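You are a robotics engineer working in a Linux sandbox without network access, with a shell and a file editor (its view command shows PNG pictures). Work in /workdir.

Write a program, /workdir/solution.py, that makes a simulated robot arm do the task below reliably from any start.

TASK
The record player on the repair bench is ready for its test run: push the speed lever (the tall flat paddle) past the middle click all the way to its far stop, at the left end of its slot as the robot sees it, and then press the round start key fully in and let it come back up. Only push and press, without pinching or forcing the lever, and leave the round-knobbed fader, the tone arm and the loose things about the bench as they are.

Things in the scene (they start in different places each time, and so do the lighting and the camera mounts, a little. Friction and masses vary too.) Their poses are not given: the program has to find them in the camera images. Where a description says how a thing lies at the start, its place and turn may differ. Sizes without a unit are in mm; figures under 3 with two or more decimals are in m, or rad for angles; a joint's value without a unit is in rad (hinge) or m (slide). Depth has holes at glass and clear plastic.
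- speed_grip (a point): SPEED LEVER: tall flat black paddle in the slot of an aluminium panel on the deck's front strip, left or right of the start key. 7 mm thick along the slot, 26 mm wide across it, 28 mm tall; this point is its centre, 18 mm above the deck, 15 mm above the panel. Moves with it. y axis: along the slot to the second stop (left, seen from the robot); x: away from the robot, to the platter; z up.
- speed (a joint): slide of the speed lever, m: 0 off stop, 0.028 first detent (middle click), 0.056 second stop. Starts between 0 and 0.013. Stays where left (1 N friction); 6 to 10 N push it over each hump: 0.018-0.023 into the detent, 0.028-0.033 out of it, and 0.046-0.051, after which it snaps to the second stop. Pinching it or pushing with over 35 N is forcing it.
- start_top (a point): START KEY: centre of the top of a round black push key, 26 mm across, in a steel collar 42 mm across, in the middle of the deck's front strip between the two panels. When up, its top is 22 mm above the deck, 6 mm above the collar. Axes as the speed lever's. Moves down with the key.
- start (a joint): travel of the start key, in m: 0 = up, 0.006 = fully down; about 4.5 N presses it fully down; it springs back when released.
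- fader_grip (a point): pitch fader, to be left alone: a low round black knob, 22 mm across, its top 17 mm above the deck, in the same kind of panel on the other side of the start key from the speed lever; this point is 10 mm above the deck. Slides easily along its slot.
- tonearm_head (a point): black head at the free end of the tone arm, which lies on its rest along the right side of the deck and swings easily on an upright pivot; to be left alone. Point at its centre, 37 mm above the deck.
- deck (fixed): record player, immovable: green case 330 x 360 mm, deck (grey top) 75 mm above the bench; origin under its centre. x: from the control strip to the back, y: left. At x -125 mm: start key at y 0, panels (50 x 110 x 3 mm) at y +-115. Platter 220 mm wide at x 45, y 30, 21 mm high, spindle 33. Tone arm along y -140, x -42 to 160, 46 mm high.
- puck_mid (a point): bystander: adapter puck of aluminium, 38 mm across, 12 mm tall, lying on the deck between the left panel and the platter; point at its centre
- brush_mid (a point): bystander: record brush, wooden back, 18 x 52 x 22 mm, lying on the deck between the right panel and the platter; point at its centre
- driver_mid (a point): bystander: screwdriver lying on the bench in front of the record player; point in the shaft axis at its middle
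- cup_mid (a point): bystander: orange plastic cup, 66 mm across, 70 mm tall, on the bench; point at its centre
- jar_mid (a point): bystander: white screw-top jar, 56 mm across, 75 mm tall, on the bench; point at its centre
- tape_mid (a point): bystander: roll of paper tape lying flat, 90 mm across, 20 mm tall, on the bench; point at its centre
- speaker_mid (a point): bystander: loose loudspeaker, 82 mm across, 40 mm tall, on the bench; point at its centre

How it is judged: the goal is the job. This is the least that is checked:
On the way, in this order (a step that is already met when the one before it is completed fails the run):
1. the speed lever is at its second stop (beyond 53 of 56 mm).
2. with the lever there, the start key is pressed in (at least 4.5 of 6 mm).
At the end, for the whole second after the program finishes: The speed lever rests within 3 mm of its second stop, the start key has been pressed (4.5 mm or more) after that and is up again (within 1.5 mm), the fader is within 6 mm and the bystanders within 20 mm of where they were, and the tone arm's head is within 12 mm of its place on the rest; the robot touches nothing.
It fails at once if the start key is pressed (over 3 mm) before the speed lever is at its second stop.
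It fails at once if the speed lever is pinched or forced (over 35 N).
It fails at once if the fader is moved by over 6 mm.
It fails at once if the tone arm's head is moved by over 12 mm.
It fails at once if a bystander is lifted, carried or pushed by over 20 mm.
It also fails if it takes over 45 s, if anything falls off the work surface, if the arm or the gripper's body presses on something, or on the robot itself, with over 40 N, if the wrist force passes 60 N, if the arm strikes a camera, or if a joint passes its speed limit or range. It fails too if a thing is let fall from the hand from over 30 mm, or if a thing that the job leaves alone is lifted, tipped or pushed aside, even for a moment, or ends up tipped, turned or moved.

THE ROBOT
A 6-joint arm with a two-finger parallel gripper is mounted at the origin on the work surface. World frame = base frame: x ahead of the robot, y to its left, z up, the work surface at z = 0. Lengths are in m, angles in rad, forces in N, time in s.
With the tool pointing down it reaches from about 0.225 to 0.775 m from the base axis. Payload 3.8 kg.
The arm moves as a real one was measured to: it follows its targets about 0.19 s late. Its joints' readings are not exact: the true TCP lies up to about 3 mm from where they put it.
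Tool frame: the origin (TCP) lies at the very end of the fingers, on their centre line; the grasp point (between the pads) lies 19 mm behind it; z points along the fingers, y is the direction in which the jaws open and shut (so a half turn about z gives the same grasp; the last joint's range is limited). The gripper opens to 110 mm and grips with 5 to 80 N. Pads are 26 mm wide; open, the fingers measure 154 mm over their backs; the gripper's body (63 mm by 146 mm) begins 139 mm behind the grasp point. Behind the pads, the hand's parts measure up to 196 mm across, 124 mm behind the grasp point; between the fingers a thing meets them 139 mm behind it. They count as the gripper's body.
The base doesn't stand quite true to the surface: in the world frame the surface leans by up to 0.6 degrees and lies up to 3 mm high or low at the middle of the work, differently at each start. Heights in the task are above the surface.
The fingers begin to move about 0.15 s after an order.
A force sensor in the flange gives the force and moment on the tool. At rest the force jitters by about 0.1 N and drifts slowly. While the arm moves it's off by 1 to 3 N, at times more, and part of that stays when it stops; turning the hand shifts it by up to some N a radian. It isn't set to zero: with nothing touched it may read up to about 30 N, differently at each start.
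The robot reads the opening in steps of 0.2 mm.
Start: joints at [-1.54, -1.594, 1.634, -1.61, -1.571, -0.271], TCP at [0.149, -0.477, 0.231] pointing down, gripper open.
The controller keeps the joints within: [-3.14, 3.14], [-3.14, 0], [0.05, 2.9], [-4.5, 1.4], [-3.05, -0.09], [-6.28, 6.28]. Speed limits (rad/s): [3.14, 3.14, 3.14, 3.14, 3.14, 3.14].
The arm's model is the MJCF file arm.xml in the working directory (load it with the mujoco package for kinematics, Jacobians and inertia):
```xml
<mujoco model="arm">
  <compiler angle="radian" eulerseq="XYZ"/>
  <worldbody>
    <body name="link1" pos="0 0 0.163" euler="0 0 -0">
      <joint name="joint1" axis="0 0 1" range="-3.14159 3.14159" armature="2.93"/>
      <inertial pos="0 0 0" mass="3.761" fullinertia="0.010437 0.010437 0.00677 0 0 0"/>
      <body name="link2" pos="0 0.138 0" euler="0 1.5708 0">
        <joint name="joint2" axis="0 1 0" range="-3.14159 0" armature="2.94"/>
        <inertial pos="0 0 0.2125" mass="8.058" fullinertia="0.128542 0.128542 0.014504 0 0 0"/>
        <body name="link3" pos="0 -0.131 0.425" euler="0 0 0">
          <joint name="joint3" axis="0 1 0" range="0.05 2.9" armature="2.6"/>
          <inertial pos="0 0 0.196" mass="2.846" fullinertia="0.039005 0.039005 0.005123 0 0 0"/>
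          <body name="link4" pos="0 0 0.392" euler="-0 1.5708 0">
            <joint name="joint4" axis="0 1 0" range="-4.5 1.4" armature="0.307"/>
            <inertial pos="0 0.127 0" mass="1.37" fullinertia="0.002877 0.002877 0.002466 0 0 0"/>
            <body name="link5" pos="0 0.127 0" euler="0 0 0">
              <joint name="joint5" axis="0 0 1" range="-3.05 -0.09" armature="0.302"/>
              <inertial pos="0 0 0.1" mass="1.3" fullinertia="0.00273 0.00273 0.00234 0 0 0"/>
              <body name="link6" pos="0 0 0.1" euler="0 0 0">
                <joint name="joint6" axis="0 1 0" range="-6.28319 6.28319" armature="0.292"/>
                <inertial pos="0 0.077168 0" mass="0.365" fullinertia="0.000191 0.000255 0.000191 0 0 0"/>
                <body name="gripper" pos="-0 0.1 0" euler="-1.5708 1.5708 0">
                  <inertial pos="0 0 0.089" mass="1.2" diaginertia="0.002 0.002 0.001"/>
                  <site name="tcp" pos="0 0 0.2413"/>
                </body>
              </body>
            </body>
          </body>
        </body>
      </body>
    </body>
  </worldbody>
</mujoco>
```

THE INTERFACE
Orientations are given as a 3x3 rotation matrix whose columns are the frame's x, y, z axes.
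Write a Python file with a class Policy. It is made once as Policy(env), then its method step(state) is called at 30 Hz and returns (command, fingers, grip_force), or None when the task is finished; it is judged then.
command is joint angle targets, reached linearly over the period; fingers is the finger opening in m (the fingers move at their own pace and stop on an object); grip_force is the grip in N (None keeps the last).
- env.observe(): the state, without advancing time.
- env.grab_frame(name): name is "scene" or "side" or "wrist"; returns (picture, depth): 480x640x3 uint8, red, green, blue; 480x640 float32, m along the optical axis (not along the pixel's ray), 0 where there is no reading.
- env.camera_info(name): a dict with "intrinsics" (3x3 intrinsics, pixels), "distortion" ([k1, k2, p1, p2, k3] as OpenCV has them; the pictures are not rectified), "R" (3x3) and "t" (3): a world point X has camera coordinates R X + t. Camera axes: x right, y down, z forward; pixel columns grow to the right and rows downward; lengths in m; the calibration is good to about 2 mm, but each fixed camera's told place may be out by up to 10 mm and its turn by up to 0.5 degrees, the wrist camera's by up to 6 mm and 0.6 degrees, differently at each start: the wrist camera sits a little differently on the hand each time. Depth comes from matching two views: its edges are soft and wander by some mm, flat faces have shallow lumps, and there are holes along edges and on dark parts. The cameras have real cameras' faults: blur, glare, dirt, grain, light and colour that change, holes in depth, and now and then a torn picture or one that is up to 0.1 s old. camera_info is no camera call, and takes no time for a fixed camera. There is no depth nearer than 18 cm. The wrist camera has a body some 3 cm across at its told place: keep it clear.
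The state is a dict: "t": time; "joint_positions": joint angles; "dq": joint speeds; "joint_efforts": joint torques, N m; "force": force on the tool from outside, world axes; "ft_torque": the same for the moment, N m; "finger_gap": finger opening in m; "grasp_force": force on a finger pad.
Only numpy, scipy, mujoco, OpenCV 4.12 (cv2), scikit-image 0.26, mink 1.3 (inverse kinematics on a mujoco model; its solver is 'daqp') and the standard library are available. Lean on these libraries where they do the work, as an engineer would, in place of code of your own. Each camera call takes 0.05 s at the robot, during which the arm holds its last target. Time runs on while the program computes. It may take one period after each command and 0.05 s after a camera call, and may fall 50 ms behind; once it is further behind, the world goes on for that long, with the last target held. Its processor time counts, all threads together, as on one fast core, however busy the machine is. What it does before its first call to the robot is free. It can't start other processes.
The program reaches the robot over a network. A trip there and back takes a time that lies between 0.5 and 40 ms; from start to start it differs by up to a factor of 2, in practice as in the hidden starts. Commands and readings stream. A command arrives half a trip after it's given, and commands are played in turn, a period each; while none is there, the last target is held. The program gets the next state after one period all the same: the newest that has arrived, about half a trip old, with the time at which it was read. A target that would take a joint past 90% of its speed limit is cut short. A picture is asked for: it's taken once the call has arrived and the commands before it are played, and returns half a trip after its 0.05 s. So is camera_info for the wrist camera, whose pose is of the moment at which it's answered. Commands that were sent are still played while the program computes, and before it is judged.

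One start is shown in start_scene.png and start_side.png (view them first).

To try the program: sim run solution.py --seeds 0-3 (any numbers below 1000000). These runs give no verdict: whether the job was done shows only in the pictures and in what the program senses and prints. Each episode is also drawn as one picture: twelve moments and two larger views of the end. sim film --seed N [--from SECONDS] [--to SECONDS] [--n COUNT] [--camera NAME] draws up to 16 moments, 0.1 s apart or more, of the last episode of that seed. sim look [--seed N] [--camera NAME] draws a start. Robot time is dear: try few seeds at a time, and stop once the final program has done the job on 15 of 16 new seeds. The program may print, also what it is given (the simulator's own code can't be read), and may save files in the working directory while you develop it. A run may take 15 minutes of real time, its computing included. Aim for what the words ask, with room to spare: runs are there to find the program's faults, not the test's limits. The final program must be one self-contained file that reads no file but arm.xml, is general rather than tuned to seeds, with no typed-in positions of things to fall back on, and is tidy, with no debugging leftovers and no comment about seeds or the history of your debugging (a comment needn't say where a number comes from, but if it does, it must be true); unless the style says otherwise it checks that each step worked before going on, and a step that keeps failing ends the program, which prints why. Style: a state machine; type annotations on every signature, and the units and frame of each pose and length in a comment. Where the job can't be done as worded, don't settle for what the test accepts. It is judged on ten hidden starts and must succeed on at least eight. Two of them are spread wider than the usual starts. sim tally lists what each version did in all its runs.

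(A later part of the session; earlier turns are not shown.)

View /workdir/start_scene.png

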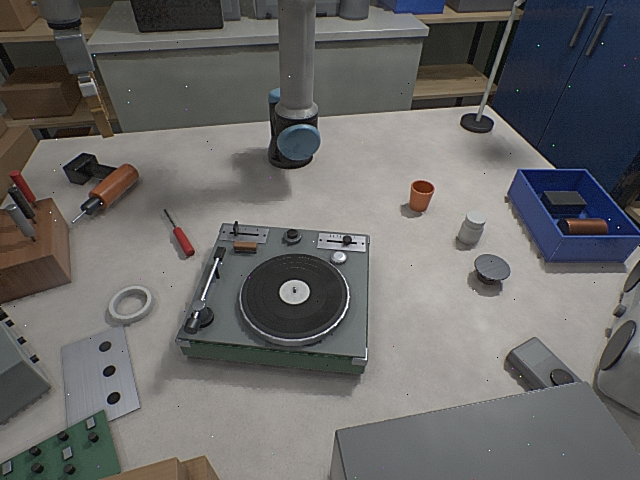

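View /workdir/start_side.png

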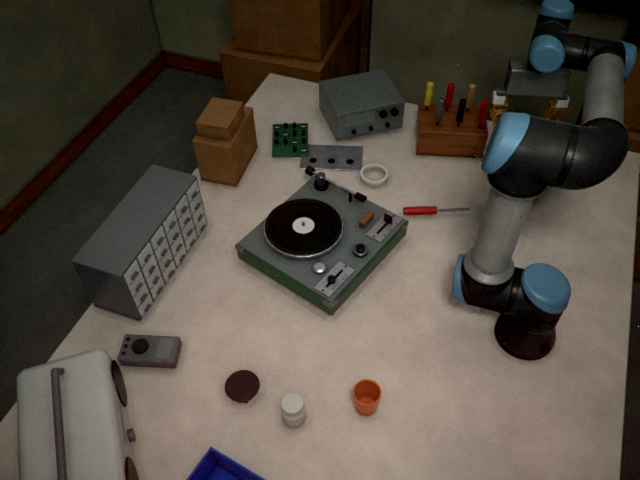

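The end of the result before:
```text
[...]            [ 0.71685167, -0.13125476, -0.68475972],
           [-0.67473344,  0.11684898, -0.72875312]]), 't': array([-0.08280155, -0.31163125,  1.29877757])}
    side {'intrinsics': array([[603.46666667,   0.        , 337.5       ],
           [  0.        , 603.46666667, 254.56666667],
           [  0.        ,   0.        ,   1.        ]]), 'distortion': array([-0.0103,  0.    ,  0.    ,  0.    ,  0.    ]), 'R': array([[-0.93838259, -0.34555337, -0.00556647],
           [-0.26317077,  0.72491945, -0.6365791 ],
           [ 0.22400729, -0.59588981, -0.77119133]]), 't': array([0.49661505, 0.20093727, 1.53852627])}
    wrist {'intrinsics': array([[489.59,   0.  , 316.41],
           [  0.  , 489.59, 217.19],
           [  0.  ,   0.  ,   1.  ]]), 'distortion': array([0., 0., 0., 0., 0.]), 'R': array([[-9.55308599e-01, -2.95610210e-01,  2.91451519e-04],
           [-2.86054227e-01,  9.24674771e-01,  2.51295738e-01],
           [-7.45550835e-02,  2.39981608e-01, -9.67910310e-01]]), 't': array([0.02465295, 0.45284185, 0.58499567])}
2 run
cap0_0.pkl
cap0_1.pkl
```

```bash
cd /workdir; cat > dev/v0.py <<'E'
import numpy as np,pickle,cv2,mujoco
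def cloud(dep,ci):
    v,u=np.mgrid[:480,:640]
    n=cv2.undistortPoints(np.stack([u,v],-1).reshape(-1,1,2).astype(np.float32),ci['intrinsics'],ci['distortion']).reshape(480,640,2)
    P=np.dstack([n*dep[...,None],dep])
    return (P-ci['t'])@ci['R']
rows=[]
for k in range(2):
    d=pickle.load(open(f'data/cap0_{k}.pkl','rb'))
    r=[]
    for n in ['scene','side','wrist']:
        (im,dep),ci=d[n][0]
        print(n,-ci['R'].T@ci['t'])
        W=cloud(dep,ci)
        c=cv2.applyColorMap(np.clip((W[...,2]+.02)/.16*255,0,255).astype(np.uint8),cv2.COLORMAP_TURBO);c[dep==0]=0
        r.append(c)
    rows.append(np.hstack(r))
cv2.imwrite('m.png',np.vstack(rows))
m=mujoco.MjModel.from_xml_path('arm.xml');D=mujoco.MjData(m);D.qpos[:]=d['state']['joint_positions'];mujoco.mj_kinematics(m,D)
R=D.site_xmat[0].reshape(3,3);p=D.site_xpos[0];print(R,p)
print(R.T@(-ci['R'].T@ci['t']-p)); print(R.T@ci['R'].T)
E
python dev/v0.py
```

View /workdir/m.png

```text
scene [ 1.11426743 -0.11115091  0.73269835]
side [0.17425463 0.9427358  1.31717498]
wrist [ 0.19670291 -0.55183198  0.45241893]
scene [ 1.10790139 -0.13530548  0.70391588]
side [0.18987156 0.94616707 1.29129158]
wrist [ 0.19669414 -0.55183568  0.45242177]
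[[-2.97220861e-01  9.54808756e-01  1.17181139e-05]
 [ 9.54808756e-01  2.97220861e-01  5.01718047e-06]
 [ 1.30757994e-06  1.26797685e-05 -1.00000000e+00]] [ 0.14863148 -0.4774019   0.23109006]
[-0.08535496  0.02377018 -0.22133152]
[[ 1.68633149e-03  9.67909234e-01  2.51294391e-01]
 [-9.99998532e-01  1.70868434e-03  1.29241507e-04]
 [-3.04288742e-04 -2.51294240e-01  9.67910694e-01]]
```

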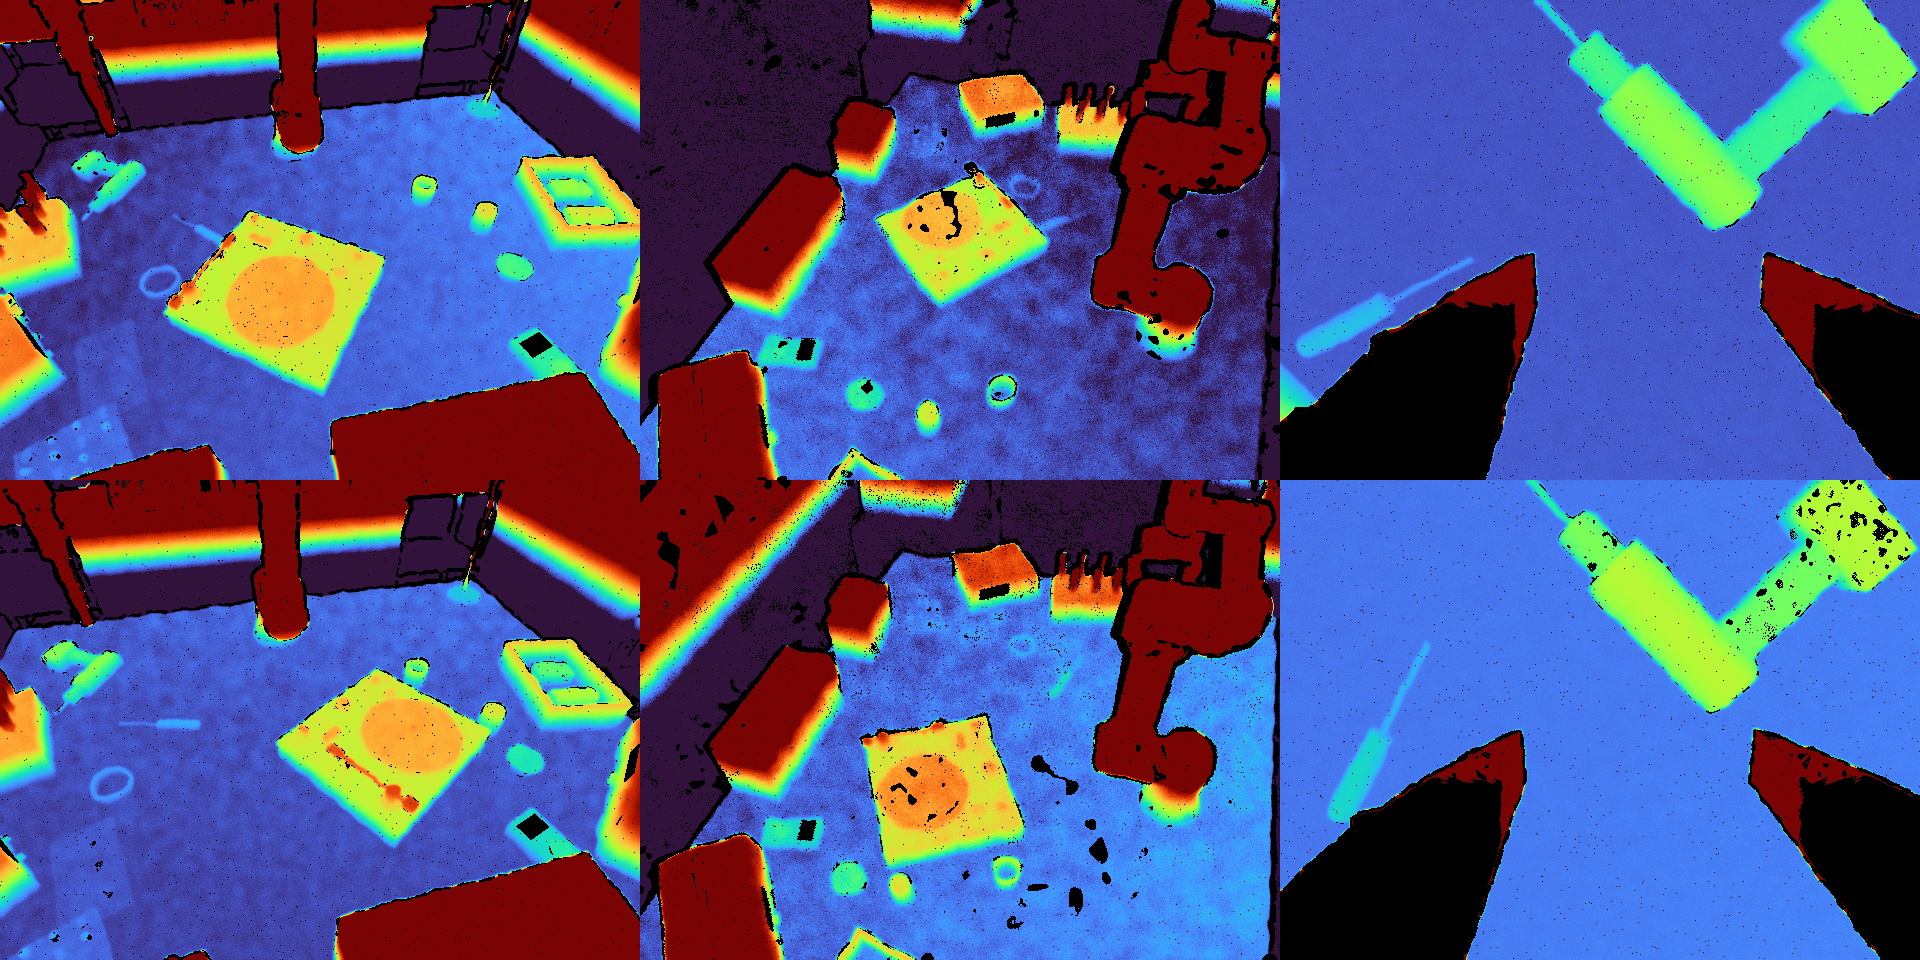

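```bash
cd /workdir; cat > dev/base.py <<'E'
import numpy as np, cv2, mujoco, mink, pickle, os, time
from scipy.spatial.transform import Rotation
DT=1/30
def cloud(dep,ci,step=2):
    v,u=np.mgrid[:480:step,:640:step]; z=dep[::step,::step]; ok=z>0
    n=cv2.undistortPoints(np.stack([u[ok],v[ok]],-1).reshape(-1,1,2).astype(np.float32),ci['intrinsics'],ci['distortion']).reshape(-1,2)
    P=np.c_[n*z[ok,None],z[ok]]
    return (P-ci['t'])@ci['R']
def fit_plane(P,z0,bands):
    c=np.array([0,0,z0]);A=np.c_[P[:,:2],np.ones(len(P))]
    for b in bands:
        k=np.abs(P[:,2]-A@c)<b
        c=np.linalg.lstsq(A[k],P[k,2],rcond=None)[0]
    return c
def coarse(clouds):
    G=.005;x0,y0=0.0,-.7;nx,ny=220,280
    S=np.zeros(nx*ny);N=np.zeros(nx*ny)
    for P in clouds:
        P=P[(P[:,0]>x0)&(P[:,0]<x0+G*nx)&(P[:,1]>y0)&(P[:,1]<y0+G*ny)]
        c=fit_plane(P,0,(.03,.015,.008,.005))
        h=P[:,2]-P[:,:2]@c[:2]-c[2]
        i=((P[:,0]-x0)/G).astype(int)*ny+((P[:,1]-y0)/G).astype(int)
        k=h<.15
        S+=np.bincount(i[k],h[k],nx*ny);N+=np.bincount(i[k],minlength=nx*ny)
    H=(S/np.maximum(N,1)).reshape(nx,ny);seen=N.reshape(nx,ny)>0
    F=np.dstack([seen&(H<.04),seen&(abs(H-.075)<.0105),seen&(abs(H-.096)<.0105)]).astype(np.float32)
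    r=56;a,b=np.mgrid[-r:r+1,-r:r+1]*G
    best=(-1,)
    for yaw in np.radians(np.arange(-90,90,2)):
        x=np.cos(yaw)*a+np.sin(yaw)*b;y=-np.sin(yaw)*a+np.cos(yaw)*b
        out=np.maximum(abs(x)-.165,abs(y)-.18);pl=np.hypot(x-.045,y-.03)<.11
        T=np.dstack([(out>0)&(out<.03),(out<=0)&~pl,pl]).astype(np.float32)
        m=cv2.matchTemplate(F,T,cv2.TM_CCORR)/T.sum()
        _,s,_,(j,i)=cv2.minMaxLoc(m)
        if s>best[0]:best=(s,x0+(i+r+.5)*G,y0+(j+r+.5)*G,yaw)
    return best
class Arm:
    def __init__(s):
        s.m=mujoco.MjModel.from_xml_path('arm.xml');s.c=mink.Configuration(s.m);s.d=mujoco.MjData(s.m)
        s.task=mink.FrameTask('tcp','site',1.,1.,lm_damping=1e-6)
    def fk(s,q):
        s.d.qpos[:]=q;mujoco.mj_kinematics(s.m,s.d);return s.d.site_xpos[0].copy(),s.d.site_xmat[0].reshape(3,3).copy()
    def ik(s,p,R,q):
        s.c.update(q);s.task.set_target(mink.SE3.from_rotation_and_translation(mink.SO3.from_matrix(R),p))
        for _ in range(30):
            s.c.integrate_inplace(mink.solve_ik(s.c,[s.task],1.,'daqp',1e-6),1.)
            if np.linalg.norm(s.task.compute_error(s.c))<1e-5:break
        return s.c.q.copy()
def Rz(a):return Rotation.from_euler('z',a).as_matrix()
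DOWN=np.diag([-1.,1,-1])
E
cat > dev/t.py <<'E'
from base import *
for k in range(2):
    d=pickle.load(open(f'data/cap0_{k}.pkl','rb'))
    C=[cloud(d[n][0][0][1],d[n][0][1],1) for n in ['scene','side']]
    t=time.time();print(coarse(C),time.time()-t);print(coarse(C[:1]),coarse(C[1:]))
E
python dev/t.py
cat dev/base.py > dev/cap1.py; cat >> dev/cap1.py <<'E'
class Policy:
    def __init__(s, env):
        s.env=env;s.arm=Arm();s.g=s.run();s.open=.11;s.out={}
    def step(s,st):
        s.st=st
        q=next(s.g,None)
        return None if q is None else (q,s.open,20.)
    def move(s,p,R,T):
        q0=s.q;q1=s.arm.ik(p,R,q0);n=int(T*30)
        for i in range(1,n+1):
            u=i/n;s.q=q0+(q1-q0)*(10*u**3-15*u**4+6*u**5);yield s.q
    def wait(s,T):
        for _ in range(int(T*30)):yield s.q
    def snap(s,name,n=2):
        s.out[name]=[(s.env.grab_frame('wrist'),s.env.camera_info('wrist'),s.env.observe()) for _ in range(n)]
    def run(s):
        s.q=s.st['joint_positions'].copy()
        fr={n:(s.env.grab_frame(n),s.env.camera_info(n)) for n in ['scene','side']};s.out['fixed']=fr
        b=coarse([cloud(f[1],ci,1) for f,ci in fr.values()]);print(b);s.out['coarse']=b
        o=np.array([b[1],b[2],.075]);R=Rz(b[3]);H=R@DOWN
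        p,R0=s.arm.fk(s.q)
        yield from s.move(p+[0,0,.08],R0,.7)
        yield from s.move(o+R@[-.15,-.02,.2],H,2)
        yield from s.wait(.5);s.snap('high')
        yield from s.move(o+R@[-.16,-.02,.10],H,1)
        yield from s.wait(.5);s.snap('mid')
        s.open=0
        for nm,y in (('L',.115),('K',0),('R',-.115)):
            yield from s.move(o+R@[-.155,y-.024,.06],H,1)
            yield from s.wait(.6);s.snap(nm)
        pickle.dump(s.out,open(f'/workdir/data/cap1_{b[1]:.3f}_{b[2]:.3f}.pkl','wb'))
E
sim run dev/cap1.py --seeds 4-6; ls data pics
```

```text
(0.8199847340583801, 0.5975, -0.10249999999999992, np.float64(-0.6283185307179586)) 0.5043144226074219
(0.7575896382331848, 0.5925, -0.10249999999999992, np.float64(-0.6283185307179586)) (0.6901601552963257, 0.6175, -0.10249999999999992, np.float64(-0.6283185307179586))
(0.875553548336029, 0.5575, 0.15750000000000008, np.float64(0.5585053606381855)) 0.4927337169647217
(0.7486639022827148, 0.5575, 0.15750000000000008, np.float64(0.5585053606381855)) (0.775843620300293, 0.5525, 0.15750000000000008, np.float64(0.5585053606381855))
seed 4: ran (12.64 s, 0.65 s of it while the program computed)
  peaks (forces smoothed over 0.04 s; joint_speed as a share of its limit): {'wrist_N': 1.56, 'joint_speed': 0.42}
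  printed:
    (0.8852434158325195, 0.5625, 0.10250000000000004, np.float64(-0.03490658503988659))
seed 5: ran (12.62 s, 0.68 s of it while the program computed)
  peaks (forces smoothed over 0.04 s; joint_speed as a share of its limit): {'wrist_N': 1.8, 'joint_speed': 0.48}
  printed:
    (0.8841398358345032, 0.5525, 0.15750000000000008, np.float64(-0.24434609527920614))
seed 6: ran (12.76 s, 0.63 s of it while the program computed)
  peaks (forces smoothed over 0.04 s; joint_speed as a share of its limit): {'wrist_N': 1.06, 'joint_speed': 0.27}
  printed:
    (0.8959255218505859, 0.5625, -0.08749999999999991, np.float64(0.10471975511965978))
seed 4 drawn, picture: /workdir/pics/film_5_4.png
seed 5 drawn, picture: /workdir/pics/film_5_5.png
seed 6 drawn, picture: /workdir/pics/film_5_6.png
3 run
data:
cap0_0.pkl
cap0_1.pkl
cap1_0.552_0.158.pkl
cap1_0.562_-0.087.pkl
cap1_0.562_0.103.pkl

pics:
film_5_4.png
film_5_5.png
film_5_6.png
look_1.png
look_2.png
look_3.png
look_4.png
look_5.png
look_6.png
look_7.png
```

```bash
cd /workdir; cat > dev/v1.py <<'E'
from base import *
import glob
rows=[];rows2=[]
for f in sorted(glob.glob('data/cap1*')):
    d=pickle.load(open(f,'rb'));r=[];r2=[]
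    for n in ['mid','L','R']:
        (im,dep),ci,st=d[n][0]
        r.append(im[...,::-1])
        z=np.zeros((480,640));z[dep>0]=cloud(dep,ci,1)[:,2]
        c=cv2.applyColorMap(np.clip((z-.06)/.06*255,0,255).astype(np.uint8),cv2.COLORMAP_TURBO);c[dep==0]=0
        r2.append(c)
    rows.append(np.hstack(r));rows2.append(np.hstack(r2))
cv2.imwrite('m.png',np.vstack(rows));cv2.imwrite('m2.png',np.vstack(rows2))
E
python dev/v1.py
```

View /workdir/m.png

View /workdir/m2.png

View /workdir/pics/film_5_5.png

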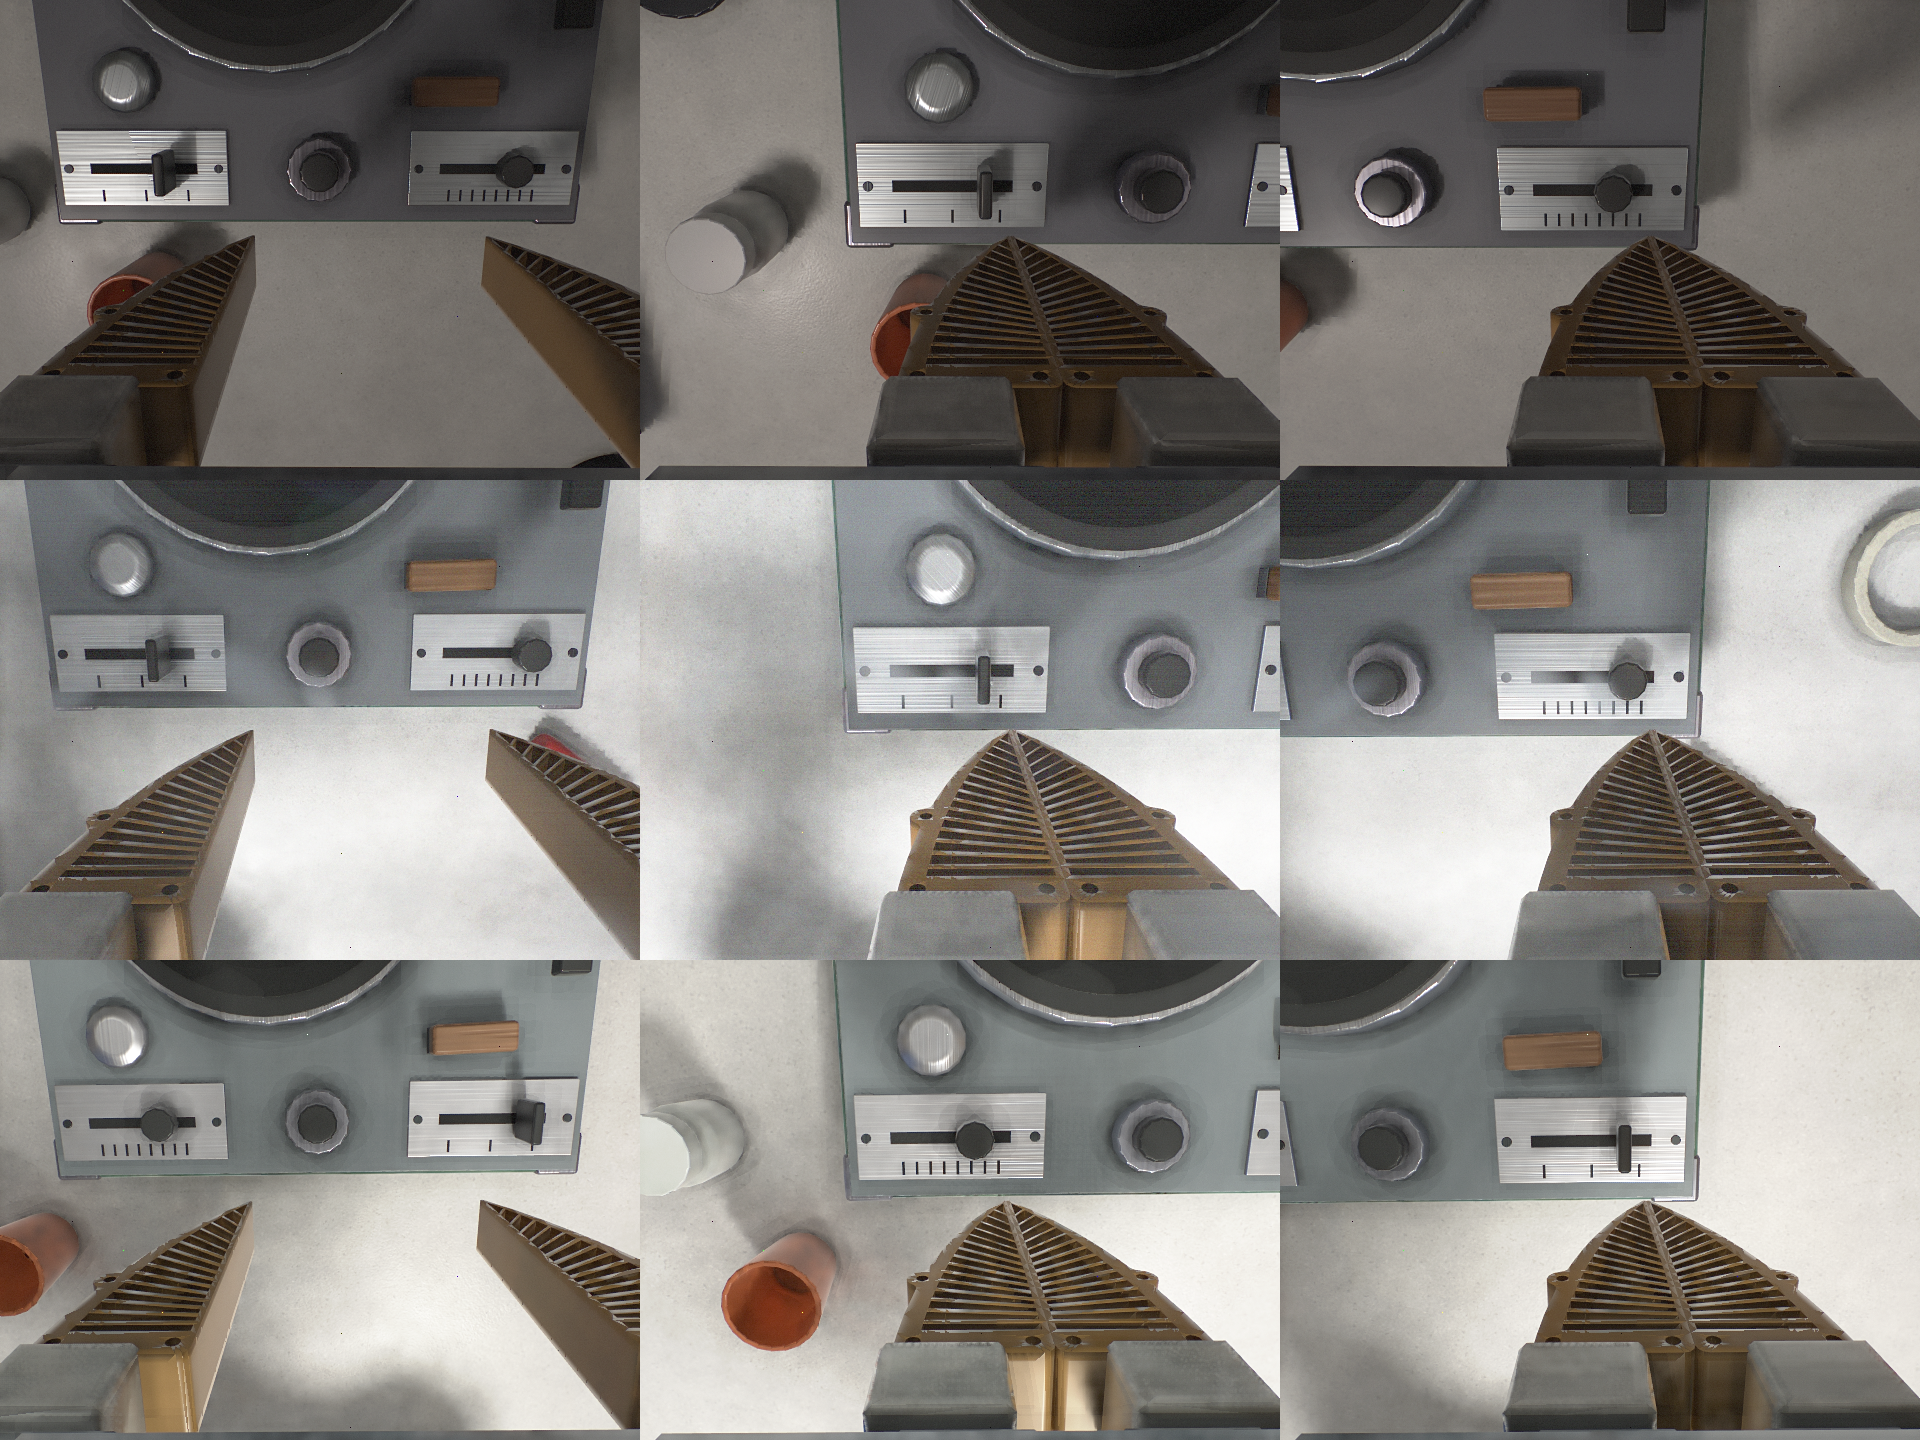

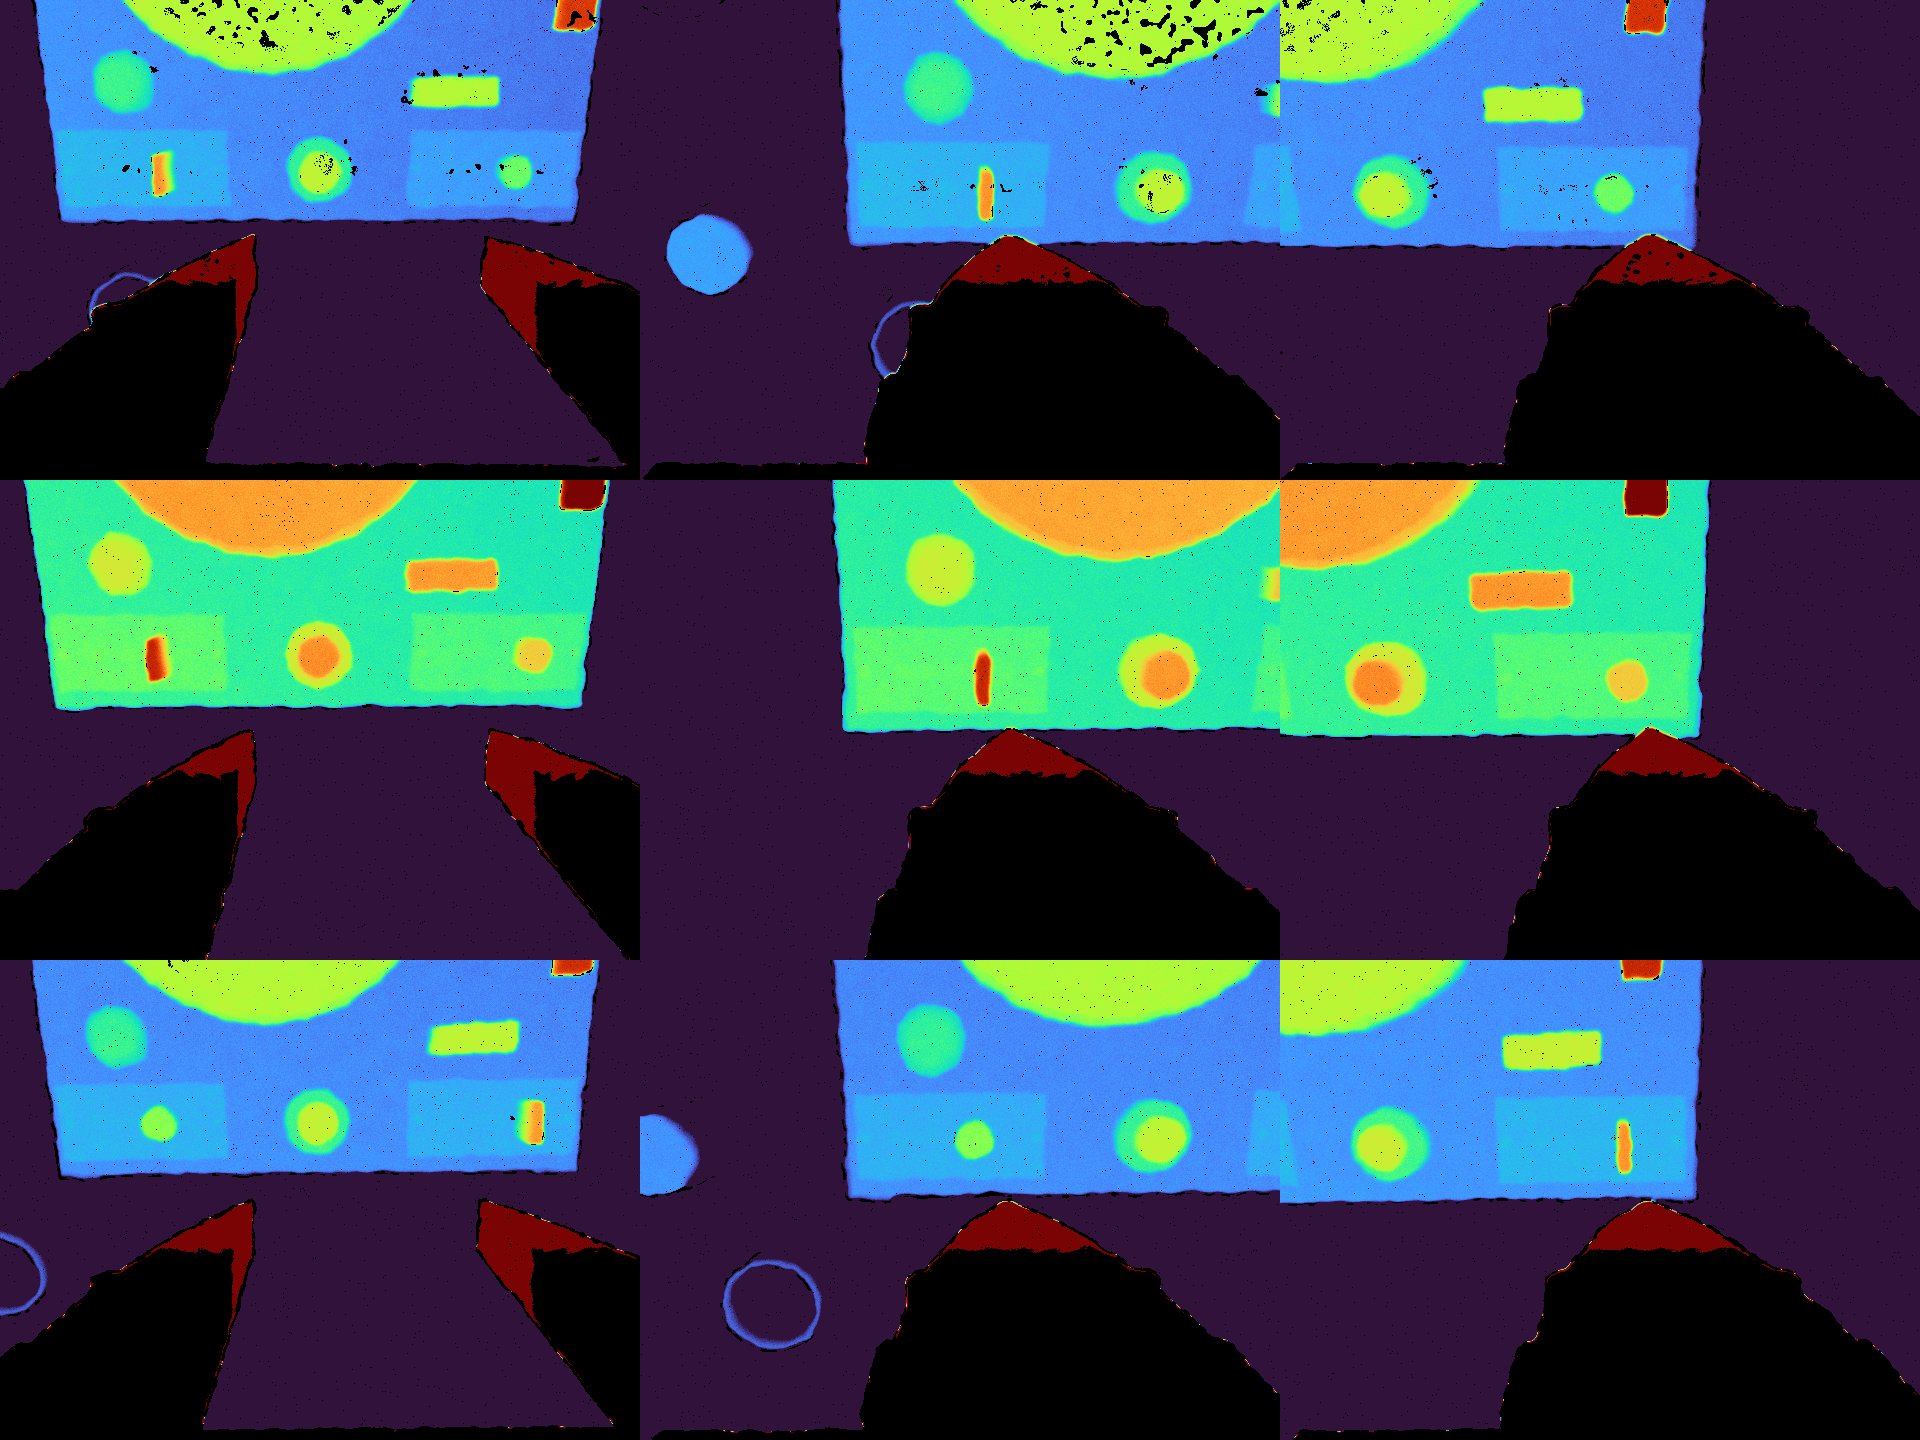

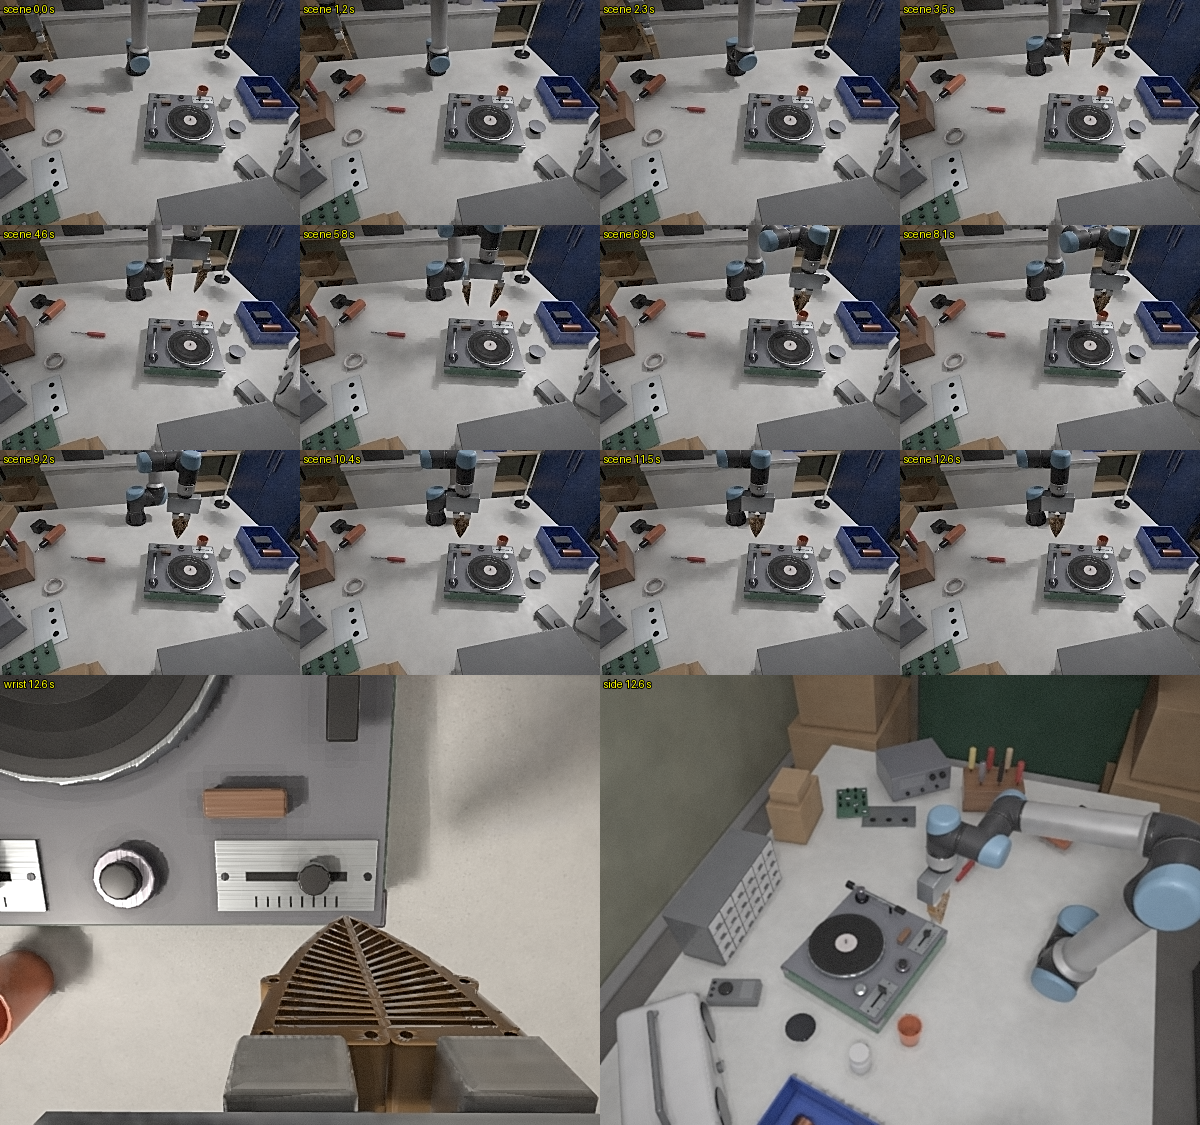

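```bash
cd /workdir; cat > dev/v2.py <<'E'
from base import *
import glob
arm=Arm();rows=[]
for f in sorted(glob.glob('data/cap1*')):
    d=pickle.load(open(f,'rb'));r=[]
    for n in ['high','K']:
        (im,dep),ci,st=d[n][0]
        p,R=arm.fk(st['joint_positions'])
        P=(cloud(dep,ci,1)-p)@R
        Q=P[(P[:,2]<.02)]
        print(f,n,st['finger_gap'],R.T@(-ci['R'].T@ci['t']-p),len(Q))
        for a,b in((1,2),(0,2)):
            I=np.full((400,480 if a==0 else 480,3),255,np.uint8)
            for g in range(-40,41,10):
                cv2.line(I,(240+g*6,0),(240+g*6,400),(200,200,200) if g else (0,0,255));cv2.line(I,(0,300+g*6),(480,300+g*6),(200,200,200) if g else (0,0,255))
            QQ=Q.copy()
            if n=='high': QQ[:,1]-=np.sign(QQ[:,1])*.045
            u=(240+QQ[:,a]*6000).astype(int);v=(300+QQ[:,b]*6000).astype(int);k=(u>=0)&(u<480)&(v>=0)&(v<400)
            I[v[k],u[k]]=0;r.append(I)
    rows.append(np.hstack(r))
    for n in ['high','mid','L','K','R']:
        (im,dep),ci,st=d[n][0];P=cloud(dep,ci,1);P=P[P[:,2]>.04];c=fit_plane(P,np.median(P[:,2]),(.02,.01,.004,.002,.001));print(n,c,c@[d['coarse'][1]-.125,d['coarse'][2],1])
cv2.imwrite('m.png',np.vstack(rows))
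E
python dev/v2.py
```

View /workdir/m.png

```text
data/cap1_0.552_0.158.pkl high 0.110048 [-0.08536282  0.02378297 -0.22133648] 8187
data/cap1_0.552_0.158.pkl K 0.000456 [-0.08537355  0.02378237 -0.22133219] 3788
high [-0.00051854  0.01032965  0.06808944] 0.06949468227844337
mid [-0.0133342   0.01305457  0.07444877] 0.07080449323521087
L [-0.00262227  0.01016813  0.06972987] 0.07021032490077325
K [-0.01176406  0.0126516   0.07398953] 0.07095301832713209
R [-0.01274287  0.00752402  0.07521955] 0.07095700349048531
data/cap1_0.562_-0.087.pkl high 0.110048 [-0.08535766  0.02379061 -0.22134954] 7580
data/cap1_0.562_-0.087.pkl K 0.000456 [-0.08536021  0.02377486 -0.22129178] 4946
high [-0.01263379  0.00917288  0.08948282] 0.0831529083699936
mid [-0.02147485  0.00515402  0.09280499] 0.08295876507797736
L [-0.02025312  0.00961526  0.09158969] 0.0818876106992614
K [-0.02269383  0.00508333  0.09329918] 0.08292584028656286
R [-0.01982606 -0.00056113  0.09136009] 0.08273529233897603
data/cap1_0.562_0.103.pkl high 0.110048 [-0.08535129  0.02378802 -0.22130394] 8755
data/cap1_0.562_0.103.pkl K 0.000456 [-0.08535252  0.02379563 -0.22129835] 4433
high [-0.01337547  0.00210855  0.0767949 ] 0.07115925505555082
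mid [-0.02060373  0.002701    0.08067843] 0.07194114875706359
L [-0.00922679  0.00188564  0.0746782 ] 0.0708347598418927
K [-0.02122795  0.0027526   0.08119666] 0.0721915711079898
R [-0.02059415 -0.00316262  0.08154137] 0.07220725988290633
```

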